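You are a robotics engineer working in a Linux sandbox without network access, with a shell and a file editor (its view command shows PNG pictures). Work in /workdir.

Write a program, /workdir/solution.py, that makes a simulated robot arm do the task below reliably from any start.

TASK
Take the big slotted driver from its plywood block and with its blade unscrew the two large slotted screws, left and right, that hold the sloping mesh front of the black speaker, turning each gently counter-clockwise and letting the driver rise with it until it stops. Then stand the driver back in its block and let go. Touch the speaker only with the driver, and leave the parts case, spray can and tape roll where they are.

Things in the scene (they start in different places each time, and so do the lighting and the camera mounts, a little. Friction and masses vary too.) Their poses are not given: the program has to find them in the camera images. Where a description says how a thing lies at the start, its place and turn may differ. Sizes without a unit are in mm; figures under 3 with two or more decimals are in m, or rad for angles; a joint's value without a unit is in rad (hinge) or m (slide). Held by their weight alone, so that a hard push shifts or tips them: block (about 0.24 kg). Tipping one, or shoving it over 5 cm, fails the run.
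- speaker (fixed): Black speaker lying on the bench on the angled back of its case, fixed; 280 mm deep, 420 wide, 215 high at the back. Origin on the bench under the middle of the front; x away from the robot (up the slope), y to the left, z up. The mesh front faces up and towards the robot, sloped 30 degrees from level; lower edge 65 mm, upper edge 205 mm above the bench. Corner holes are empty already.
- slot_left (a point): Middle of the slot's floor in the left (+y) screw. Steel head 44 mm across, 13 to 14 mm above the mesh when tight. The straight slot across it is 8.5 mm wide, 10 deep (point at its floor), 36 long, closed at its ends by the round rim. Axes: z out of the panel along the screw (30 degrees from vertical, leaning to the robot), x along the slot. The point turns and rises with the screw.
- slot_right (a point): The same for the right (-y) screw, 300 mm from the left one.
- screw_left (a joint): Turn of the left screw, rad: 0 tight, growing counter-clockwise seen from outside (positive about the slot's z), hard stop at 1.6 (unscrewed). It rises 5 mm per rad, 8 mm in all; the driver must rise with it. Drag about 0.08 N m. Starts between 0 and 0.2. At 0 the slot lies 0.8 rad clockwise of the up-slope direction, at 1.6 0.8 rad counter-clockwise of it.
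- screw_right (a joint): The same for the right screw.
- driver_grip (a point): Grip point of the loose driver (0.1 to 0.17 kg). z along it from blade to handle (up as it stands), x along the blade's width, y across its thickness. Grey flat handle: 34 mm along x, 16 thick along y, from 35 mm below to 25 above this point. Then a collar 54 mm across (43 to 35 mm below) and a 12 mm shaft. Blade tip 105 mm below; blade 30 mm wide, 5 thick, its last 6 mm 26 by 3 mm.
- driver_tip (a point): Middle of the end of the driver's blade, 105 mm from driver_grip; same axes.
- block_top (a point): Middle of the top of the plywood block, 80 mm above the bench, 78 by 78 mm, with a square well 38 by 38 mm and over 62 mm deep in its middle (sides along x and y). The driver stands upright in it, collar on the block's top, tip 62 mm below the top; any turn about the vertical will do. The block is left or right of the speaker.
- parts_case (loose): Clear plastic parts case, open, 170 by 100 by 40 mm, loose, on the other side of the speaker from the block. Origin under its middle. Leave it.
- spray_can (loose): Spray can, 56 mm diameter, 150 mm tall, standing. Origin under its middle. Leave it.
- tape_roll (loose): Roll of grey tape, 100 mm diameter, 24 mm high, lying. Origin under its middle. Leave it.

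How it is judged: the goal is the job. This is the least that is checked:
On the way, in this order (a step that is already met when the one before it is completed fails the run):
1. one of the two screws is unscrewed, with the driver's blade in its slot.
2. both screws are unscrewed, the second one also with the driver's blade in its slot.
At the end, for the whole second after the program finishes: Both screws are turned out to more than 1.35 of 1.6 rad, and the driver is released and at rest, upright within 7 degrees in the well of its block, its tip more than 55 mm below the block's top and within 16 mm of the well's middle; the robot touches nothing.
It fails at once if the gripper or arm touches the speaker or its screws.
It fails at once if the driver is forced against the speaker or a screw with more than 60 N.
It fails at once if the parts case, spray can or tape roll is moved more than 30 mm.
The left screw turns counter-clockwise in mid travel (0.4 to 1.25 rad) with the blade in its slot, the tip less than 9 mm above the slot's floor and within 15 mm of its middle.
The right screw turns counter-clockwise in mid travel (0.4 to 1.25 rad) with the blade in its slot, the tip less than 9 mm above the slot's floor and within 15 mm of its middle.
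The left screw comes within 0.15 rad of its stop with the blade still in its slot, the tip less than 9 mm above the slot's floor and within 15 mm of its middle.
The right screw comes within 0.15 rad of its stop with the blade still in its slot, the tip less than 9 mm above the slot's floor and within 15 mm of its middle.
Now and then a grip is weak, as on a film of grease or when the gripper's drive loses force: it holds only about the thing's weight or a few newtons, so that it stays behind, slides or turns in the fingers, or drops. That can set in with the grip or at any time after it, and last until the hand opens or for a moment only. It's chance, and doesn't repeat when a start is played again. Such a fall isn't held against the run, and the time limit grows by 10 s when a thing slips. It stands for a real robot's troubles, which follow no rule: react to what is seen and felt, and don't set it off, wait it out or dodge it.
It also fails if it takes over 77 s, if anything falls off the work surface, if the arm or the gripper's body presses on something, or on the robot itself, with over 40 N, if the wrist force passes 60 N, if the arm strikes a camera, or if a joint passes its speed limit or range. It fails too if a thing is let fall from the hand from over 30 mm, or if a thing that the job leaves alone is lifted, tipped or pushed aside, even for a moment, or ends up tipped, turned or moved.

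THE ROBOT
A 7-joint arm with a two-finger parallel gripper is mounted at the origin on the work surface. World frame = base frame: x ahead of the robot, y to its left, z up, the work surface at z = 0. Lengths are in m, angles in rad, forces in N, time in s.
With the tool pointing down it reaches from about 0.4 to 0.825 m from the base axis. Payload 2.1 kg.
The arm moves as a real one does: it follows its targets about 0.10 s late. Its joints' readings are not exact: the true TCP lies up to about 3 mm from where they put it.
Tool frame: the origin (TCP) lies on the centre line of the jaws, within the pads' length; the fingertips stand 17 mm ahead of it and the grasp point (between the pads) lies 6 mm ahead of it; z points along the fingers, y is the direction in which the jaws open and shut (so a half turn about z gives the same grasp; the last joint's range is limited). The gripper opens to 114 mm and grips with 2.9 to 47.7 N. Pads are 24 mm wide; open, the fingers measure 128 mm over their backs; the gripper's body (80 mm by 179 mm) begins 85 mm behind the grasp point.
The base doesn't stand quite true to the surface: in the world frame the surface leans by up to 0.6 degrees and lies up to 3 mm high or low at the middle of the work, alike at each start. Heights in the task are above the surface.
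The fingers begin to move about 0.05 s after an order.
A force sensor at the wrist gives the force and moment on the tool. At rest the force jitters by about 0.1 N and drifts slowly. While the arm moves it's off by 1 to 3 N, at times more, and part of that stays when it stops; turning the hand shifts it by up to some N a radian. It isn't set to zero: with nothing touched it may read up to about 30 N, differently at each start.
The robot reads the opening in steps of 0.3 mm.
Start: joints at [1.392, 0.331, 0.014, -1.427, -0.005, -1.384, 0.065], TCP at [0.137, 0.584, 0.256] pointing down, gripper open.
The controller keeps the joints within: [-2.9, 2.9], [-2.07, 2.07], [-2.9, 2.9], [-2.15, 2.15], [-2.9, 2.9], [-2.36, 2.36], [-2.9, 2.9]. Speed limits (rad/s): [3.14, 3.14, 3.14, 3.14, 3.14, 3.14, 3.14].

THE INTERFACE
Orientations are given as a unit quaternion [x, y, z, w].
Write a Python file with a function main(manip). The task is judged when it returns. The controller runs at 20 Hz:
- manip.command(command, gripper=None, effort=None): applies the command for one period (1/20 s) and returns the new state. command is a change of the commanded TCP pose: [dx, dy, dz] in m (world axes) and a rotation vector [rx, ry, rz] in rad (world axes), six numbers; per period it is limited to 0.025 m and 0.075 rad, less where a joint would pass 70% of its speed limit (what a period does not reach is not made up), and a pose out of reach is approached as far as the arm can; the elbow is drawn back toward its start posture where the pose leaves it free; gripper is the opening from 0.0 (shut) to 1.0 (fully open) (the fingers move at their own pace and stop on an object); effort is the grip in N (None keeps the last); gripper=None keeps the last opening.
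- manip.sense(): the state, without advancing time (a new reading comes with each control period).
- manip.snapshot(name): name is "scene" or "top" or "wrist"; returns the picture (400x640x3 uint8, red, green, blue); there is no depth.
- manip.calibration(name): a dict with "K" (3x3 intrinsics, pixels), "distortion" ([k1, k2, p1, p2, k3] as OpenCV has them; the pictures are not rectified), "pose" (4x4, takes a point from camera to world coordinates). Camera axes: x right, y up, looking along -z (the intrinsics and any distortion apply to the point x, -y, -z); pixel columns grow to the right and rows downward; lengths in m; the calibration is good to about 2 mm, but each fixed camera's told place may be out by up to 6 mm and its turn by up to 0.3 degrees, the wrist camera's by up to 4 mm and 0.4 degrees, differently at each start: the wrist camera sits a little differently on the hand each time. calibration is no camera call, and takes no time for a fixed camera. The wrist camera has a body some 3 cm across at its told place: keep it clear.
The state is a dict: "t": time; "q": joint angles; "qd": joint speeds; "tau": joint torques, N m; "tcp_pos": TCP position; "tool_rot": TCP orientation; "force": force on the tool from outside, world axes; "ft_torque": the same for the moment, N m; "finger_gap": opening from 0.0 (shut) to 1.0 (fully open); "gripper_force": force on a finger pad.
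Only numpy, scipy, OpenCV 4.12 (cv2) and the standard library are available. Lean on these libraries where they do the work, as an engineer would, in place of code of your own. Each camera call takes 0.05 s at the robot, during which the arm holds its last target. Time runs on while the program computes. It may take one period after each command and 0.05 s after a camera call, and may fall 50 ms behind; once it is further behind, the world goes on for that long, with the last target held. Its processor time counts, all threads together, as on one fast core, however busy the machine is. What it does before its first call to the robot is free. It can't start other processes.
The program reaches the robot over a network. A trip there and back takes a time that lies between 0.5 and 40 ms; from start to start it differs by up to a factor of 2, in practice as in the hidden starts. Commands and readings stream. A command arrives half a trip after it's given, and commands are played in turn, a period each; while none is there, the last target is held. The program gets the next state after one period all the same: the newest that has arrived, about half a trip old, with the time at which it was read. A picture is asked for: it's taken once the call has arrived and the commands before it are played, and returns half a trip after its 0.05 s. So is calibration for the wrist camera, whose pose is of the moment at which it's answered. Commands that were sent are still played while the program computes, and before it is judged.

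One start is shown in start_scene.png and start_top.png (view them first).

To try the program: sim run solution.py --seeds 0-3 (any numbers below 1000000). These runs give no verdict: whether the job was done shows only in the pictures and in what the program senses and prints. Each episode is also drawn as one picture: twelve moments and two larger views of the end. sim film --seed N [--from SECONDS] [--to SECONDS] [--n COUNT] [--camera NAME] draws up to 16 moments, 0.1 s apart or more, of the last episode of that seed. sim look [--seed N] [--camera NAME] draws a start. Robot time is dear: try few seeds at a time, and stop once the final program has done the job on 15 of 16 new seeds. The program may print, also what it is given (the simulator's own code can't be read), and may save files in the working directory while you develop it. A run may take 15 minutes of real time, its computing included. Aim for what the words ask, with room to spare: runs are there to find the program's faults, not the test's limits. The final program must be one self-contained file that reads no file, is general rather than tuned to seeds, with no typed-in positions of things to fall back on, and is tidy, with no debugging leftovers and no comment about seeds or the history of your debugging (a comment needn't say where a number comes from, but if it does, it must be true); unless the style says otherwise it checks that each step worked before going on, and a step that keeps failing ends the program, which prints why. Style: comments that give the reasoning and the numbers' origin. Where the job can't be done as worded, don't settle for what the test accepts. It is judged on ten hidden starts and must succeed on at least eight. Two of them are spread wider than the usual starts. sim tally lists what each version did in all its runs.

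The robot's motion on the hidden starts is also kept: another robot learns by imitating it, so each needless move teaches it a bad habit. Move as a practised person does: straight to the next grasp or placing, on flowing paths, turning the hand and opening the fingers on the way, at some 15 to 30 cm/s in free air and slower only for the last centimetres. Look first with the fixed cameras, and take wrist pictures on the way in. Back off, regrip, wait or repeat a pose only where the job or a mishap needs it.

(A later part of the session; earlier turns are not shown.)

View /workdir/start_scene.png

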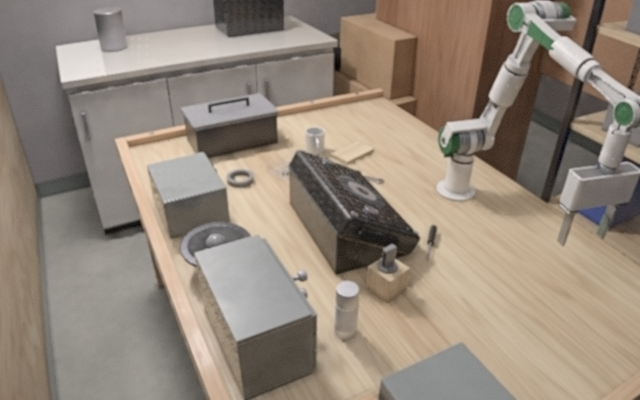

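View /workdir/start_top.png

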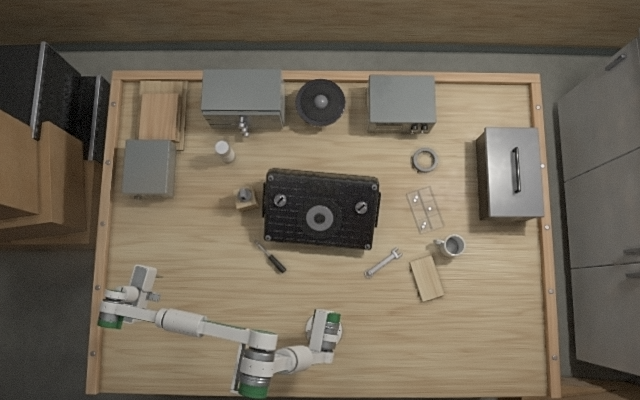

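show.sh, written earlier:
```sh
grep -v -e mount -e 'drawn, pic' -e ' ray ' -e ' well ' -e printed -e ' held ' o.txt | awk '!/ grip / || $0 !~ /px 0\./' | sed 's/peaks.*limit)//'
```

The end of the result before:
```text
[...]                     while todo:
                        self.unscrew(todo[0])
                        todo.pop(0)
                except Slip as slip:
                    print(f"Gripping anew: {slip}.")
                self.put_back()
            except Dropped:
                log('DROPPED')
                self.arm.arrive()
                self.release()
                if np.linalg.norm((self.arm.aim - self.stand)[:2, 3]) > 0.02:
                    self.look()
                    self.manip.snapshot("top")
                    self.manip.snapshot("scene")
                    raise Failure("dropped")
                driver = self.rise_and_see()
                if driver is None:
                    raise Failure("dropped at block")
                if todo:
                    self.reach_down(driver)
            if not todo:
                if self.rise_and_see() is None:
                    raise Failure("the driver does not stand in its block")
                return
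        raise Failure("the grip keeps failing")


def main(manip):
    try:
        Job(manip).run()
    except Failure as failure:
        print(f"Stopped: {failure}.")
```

```bash
cd /workdir; sh show.sh | head -300; cat t20.py; cat dbg.py
```

```text
seed 15: ran (28.61 s, 0.46 s of it while the program computed)
  : {'wrist_N': 15.28, 'joint_speed': 0.45}
    2.8 standing [391.23 235.46  18.34] [ 5.23 -0.54  0.34] -0.199 0.662
    5.3 grip [ -0.14  -0.34 105.85] 0.001 px 1.066 0.763 44.93
    6.9 grip [  0.88  -0.14 105.64] -0.007 px 1.061 0.605 44.931
    6.9 screw left [-2.76  0.22  0.  ] 0.173 0.946
    9.6 enter True [ -0.93   1.14 -10.78]
    12.3 turn True False 0.03 0.209
    14.8 screw right [ 2.21 -1.03 -0.  ] 0.065 0.94
    17.4 enter True [ 0.05 -0.39 -9.71]
    20.2 turn True False 0.039 0.218
    25.9 put True [-0.11 -0.13 -2.73]
    27.2 standing [388.85 237.91  17.39] [ 0.89 -0.   -0.23] -0.169 0.759
    saved 29
seed 23: ran (39.06 s, 0.28 s of it while the program computed)
  : {'wrist_N': 15.63, 'joint_speed': 0.59}
    4.7 standing [ 470.46 -317.57   20.14] [3.46 4.43 2.14] -0.194 0.65
    9.0 grip [  1.23  -0.05 100.36] -0.009 px 1.247 0.645 44.92
    9.0 screw right [-1.93  3.12  0.  ] 0.185 0.917
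    11.7 enter True [ -0.32  -0.1  -10.27]
    14.2 turn True False 0.028 0.163
    16.8 screw left [-2.95  1.38 -0.  ] 0.178 0.937
    18.9 enter True [ 0.42 -2.64 -3.54]
    22.6 turn False False 0.314 0.019
    24.1 screw left [ 0.82 -0.43 -0.  ] 0.173 0.937
    27.6 enter True [ -0.63   0.82 -11.76]
    30.2 turn True False 0.031 0.157
    36.3 put True [-0.25  0.5  -1.  ]
    37.7 standing [ 472.09 -316.04   21.95] [ 1.3  -0.46  1.04] -0.285 0.785
    saved 31
seed 24: ran (36.73 s, 0.16 s of it while the program computed)
  : {'wrist_N': 15.64, 'joint_speed': 0.77}
    4.9 standing [ 396.29 -429.64   17.98] [ 7.29 -8.64 -0.02] -0.538 0.608
    9.6 screw right [ 4.01  0.23 -0.  ] 0.199 0.945
    12.2 enter True [-0.04 -0.28 -8.61]
    15.0 turn True False 0.046 0.219
    17.5 screw left [-2.18  1.56  0.  ] 0.108 0.884
    19.2 enter True [ 4.7  -7.21  5.  ]
    20.5 screw left [-1.73 -0.42 -0.  ] 0.109 0.937
    22.4 trim [ 2.78 -4.44  1.79]
    23.6 enter True [-0.13  0.37 -7.53]
    26.7 turn True False 0.152 0.186
    31.8 trim [-4.61  6.15 65.4 ]
    33.9 put True [-0.09  0.12 -2.07]
    35.3 standing [ 401.07 -431.47   20.43] [ 0.94  0.65 -0.53] -0.46 0.684
    saved 32
seed 25: ran (34.58 s, 0.18 s of it while the program computed)
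  : {'wrist_N': 14.01, 'joint_speed': 0.63}
    4.7 standing [ 370.2  -373.75   17.97] [ 8.2  -3.75 -0.03] 0.276 0.734
    7.1 grip [ 1.53 -0.45 99.76] -0.011 px 1.206 0.632 44.854
    9.0 screw right [1.39 4.15 0.  ] 0.039 0.928
    11.6 enter True [-0.51 -0.07 -8.89]
    14.5 turn True False 0.023 0.21
    17.0 screw left [ 3.52  1.16 -0.  ] 0.091 0.938
    19.2 enter True [ 0.53 -3.46 -2.02]
    20.5 screw left [ 0.91 -0.46  0.  ] 0.081 0.941
    23.0 enter True [-0.38 -0.08 -7.38]
    25.8 turn True False 0.023 0.232
    31.7 put True [-0.15 -0.08 -0.54]
    33.1 standing [ 370.92 -371.2    20.17] [2.19 0.42 1.14] 0.308 0.658
    saved 30
seed 26: ran (33.54 s, 0.52 s of it while the program computed)
  : {'wrist_N': 13.0, 'joint_speed': 0.52}
    2.4 standing [499.92 421.02  17.74] [ 8.92  2.02 -0.26] -0.111 0.696
    4.9 grip [ -1.68  -0.13 126.51] 0.012 px 15.585 0.711 5.121
    Gripping anew: the gripper has lost its force.
    6.3 put False [ -0.54  -0.19 -11.68]
    10.3 screw left [0.08 0.41 0.  ] 0.049 0.736
    13.1 enter True [-0.19  0.88 -9.52]
    15.9 turn True False 0.032 0.158
    18.5 screw right [ 0.97 -1.34  0.  ] 0.104 0.811
    21.1 enter True [ 0.55 -0.1  -7.28]
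    23.9 turn True False 0.044 0.226
    30.8 put True [1.02 0.17 1.3 ]
    32.1 standing [501.12 423.21  16.13] [2.82 0.01 3.16] -0.061 0.679
    saved 36
seed 27: ran (36.58 s, 0.78 s of it while the program computed)
  : {'wrist_N': 17.9, 'joint_speed': 0.74}
    4.8 standing [ 435.46 -411.74   16.69] [-4.54  6.26 -1.31] -0.035 0.734
    9.5 screw right [ 0.33 -0.58 -0.  ] 0.107 0.937
    12.3 enter True [-0.34 -0.08 -9.3 ]
    15.0 turn True False 0.022 0.199
    17.5 grip [ 3.76 -0.06 96.78] -0.026 px 1.494 0.566 44.926
    17.5 screw left [ 1.34  1.14 -0.  ] 0.037 0.817
    19.3 enter True [ 5.35 -9.04 -0.12]
    20.6 screw left [-0.15  0.4   0.  ] 0.021 0.933
    23.2 trim [ 2.77 -4.48  1.49]
    24.8 enter True [ -0.12   0.4  -13.31]
    27.5 turn True False 0.03 0.182
    31.1 grip [ 0.33 -0.15 98.01] -0.002 px 1.361 0.75 44.925
    33.8 put True [ 1.55 -0.26  0.23]
    35.2 standing [ 436.4  -410.69   18.41] [ 2.14 -0.19 -0.96] -0.114 0.747
    saved 34
seed 28: ran (31.88 s, 0.15 s of it while the program computed)
  : {'wrist_N': 13.06, 'joint_speed': 0.57}
    4.6 standing [ 563.36 -322.16   19.97] [ 3.36 -9.16  1.97] -0.018 0.838
    9.2 screw right [-0.49  1.36  0.  ] 0.196 0.94
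    11.9 enter True [ -0.27   0.03 -11.31]
    14.6 turn True False 0.036 0.199
    17.2 screw left [0.17 1.52 0.  ] 0.206 0.941
    19.8 enter True [-1.46 -0.45 -9.73]
    22.4 turn True False 0.044 0.193
    29.1 put True [ 0.05 -0.43 -0.23]
    30.5 standing [ 568.68 -325.47   20.82] [ 2.59 -1.39  1.59] -0.055 0.722
    saved 33
seed 29: ran (33.35 s, 0.12 s of it while the program computed)
  : {'wrist_N': 15.13, 'joint_speed': 0.61}
    5.1 standing [ 405.47 -490.43   19.21] [ 1.47 -3.43  1.21] 0.212 0.684
    10.1 screw right [ 5.82  3.06 -0.  ] 0.093 0.941
    12.8 enter True [-0.27 -0.13 -8.13]
    15.5 turn True False 0.026 0.154
    18.0 screw left [-0.82  1.12  0.  ] 0.073 0.941
    20.9 enter True [ -0.67   0.86 -11.41]
    23.8 turn True False 0.036 0.19
    30.5 put True [-0.24 -0.03 -1.51]
    31.9 standing [ 404.43 -490.13   20.14] [ 0.55 -0.   -1.36] 0.23 0.671
    saved 35
seed 30: ran (32.96 s, 0.13 s of it while the program computed)
  : {'wrist_N': 12.4, 'joint_speed': 0.4}
    1.9 standing [392.3  493.69  17.88] [ 9.3   5.69 -0.12] -0.181 0.658
    4.4 grip [  1.37  -0.22 105.45] -0.026 px 2.24 0.645 44.922
    Gripping anew: the driver has moved in the fingers.
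    5.7 put True [ 0.82 -0.29  0.34]
    9.9 screw left [-0.66 -4.26 -0.  ] 0.077 0.952
    12.7 enter True [ -0.65   0.34 -10.76]
    15.5 turn True False 0.04 0.189
    18.1 grip [  1.66  -0.1  103.67] -0.026 px 1.897 0.618 44.969
    18.1 screw right [ 1.18 -1.27 -0.  ] 0.043 0.951
    20.7 enter True [-0.32 -0.32 -8.94]
    23.6 turn True False 0.042 0.227
    27.4 grip [ -2.21  -0.54 104.45] 0.002 px 1.295 0.816 44.97
    30.2 put True [ 0.9  -0.81 -0.18]
    31.6 standing [392.98 492.79  11.4 ] [ 1.33 -0.52 -0.75] -0.283 0.787
    saved 38
seed 31: ran (31.57 s, 0.07 s of it while the program computed)
  : {'wrist_N': 13.29, 'joint_speed': 0.73}
    4.6 standing [ 543.8  -339.47   19.2 ] [-10.2   -2.47   1.2 ] -0.418 0.671
    9.0 screw right [ 2.53  1.37 -0.  ] 0.194 0.849
    11.8 enter True [ -0.1   -0.19 -10.8 ]
    14.5 turn True False 0.027 0.175
    17.0 screw left [-0.38  0.91 -0.  ] 0.149 0.892
    18.9 trim [ 4.81 -7.28  1.87]
    20.2 enter True [-0.4   0.5  -9.38]
    22.9 turn True False 0.043 0.207
    28.8 put True [ 0.76  0.65 -0.79]
    30.2 standing [ 546.67 -339.57   18.68] [ 0.55 -0.3  -1.05] -0.439 0.722
    saved 37
seed 32: ran (31.97 s, 0.26 s of it while the program computed)
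  : {'wrist_N': 14.26, 'joint_speed': 0.56}
    2.5 standing [455.57 333.33  18.63] [  6.57 -10.67   0.63] -0.003 0.637
    6.6 screw left [-1.74  1.69 -0.  ] 0.077 0.935
    9.5 enter True [ -0.49   0.37 -11.3 ]
    12.3 turn True False 0.031 0.195
    14.9 screw right [ 2.11 -1.71  0.  ] 0.077 0.942
    16.8 enter True [-0.9   2.6   2.09]
    18.1 screw right [-1.   -0.07  0.  ] 0.083 0.939
    20.7 enter True [ 0.4  -0.61 -7.73]
    23.6 turn True False 0.038 0.178
    29.2 put True [-0.13 -0.23  0.78]
    30.6 standing [450.57 333.24  12.53] [-0.56  0.35 -1.13] -0.039 0.835
    saved 39
seed 33: ran (40.76 s, 0.09 s of it while the program computed)
  : {'wrist_N': 10.1, 'joint_speed': 0.65}
    4.5 standing [ 517.2  -312.08   18.28] [5.2  0.92 0.28] 0.266 0.785
    8.8 screw right [-1.4   1.62  0.  ] 0.184 0.747
    11.3 enter True [ 0.11 -0.06 -8.11]
    14.0 turn True False 0.038 0.16
    16.5 grip [ 0.39 -0.04 97.75] -0.015 px 2.418 0.658 44.994
    Gripping anew: the driver has moved in the fingers.
    21.9 put True [-0.04  0.04  1.3 ]
    26.6 grip [  0.88   0.02 103.21] -0.018 px 1.021 0.684 44.901
    26.6 screw left [-3.01  0.91  0.  ] 0.152 0.508
    29.2 enter True [-0.64  0.75 -9.62]
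    32.0 turn True False 0.03 0.168
    38.0 put True [-0.11  0.03 -0.84]
    39.4 standing [ 519.83 -308.65   20.6 ] [1.44 0.73 2.13] 0.263 0.785
    saved 40
12 run
import sys
exec(open('dev.py').read());exec(open('dbg.py').read());np.set_printoptions(precision=1,linewidth=200)
for k in map(int,sys.argv[1:]):
    r=pickle.load(open(f'data/r{k:03d}.pkl','rb'));S=[n for n in r['notes'] if n[0]=='send']
    TT=[n[1] for n in r['notes'] if n[0]=='turn'];st=[t for a,t in zip([0]+TT,TT) if t-a>1]
    for t in st:
        i=max(j for j,n in enumerate(S) if n[1]<t-.01);F=S[i-2][2]@S[i-2][4];e=np.array([apply(inverse(F),(n[3]@n[4])[:3,3]) for n in S[i-36:i-1:3]])*1e3
        print(k,'x',e[:,0],'y',e[:,1],'z',e[[0,4,8],2].round())
        T=[n for n in S if t<n[1]<t+2.6];e=np.array([apply(inverse(a[2]@a[4]),(b[3]@b[4])[:3,3]) for a,b in zip(T,T[2:])])*1e3;print('      turn err',e.min(0),e.max(0))
def draw(view,T,edges,img=None,k=4,box=None,col=(0,0,255)):
    if img is None: img=cv2.resize(view.rgb.astype('u1')[...,::-1],None,fx=k,fy=k,interpolation=cv2.INTER_CUBIC)
    for u in view.project(apply(T,edges[:,:3])):
        cv2.circle(img,tuple(np.round((u+.5)*k-.5).astype(int).tolist()),1,col,-1)
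    return img
def tcp(s): T=np.eye(4);T[:3,:3]=Rotation.from_quat(s['tool_rot']).as_matrix();T[:3,3]=s['tcp_pos'];return T
def sheet(ims,n,name='m.png'):
    ims=list(ims)+[ims[0]*0]*(-len(ims)%n);cv2.imwrite(name,np.vstack([np.hstack(ims[i:i+n]) for i in range(0,len(ims),n)]))
import pickle,glob,time
np.set_printoptions(precision=2,suppress=True,linewidth=170)
```

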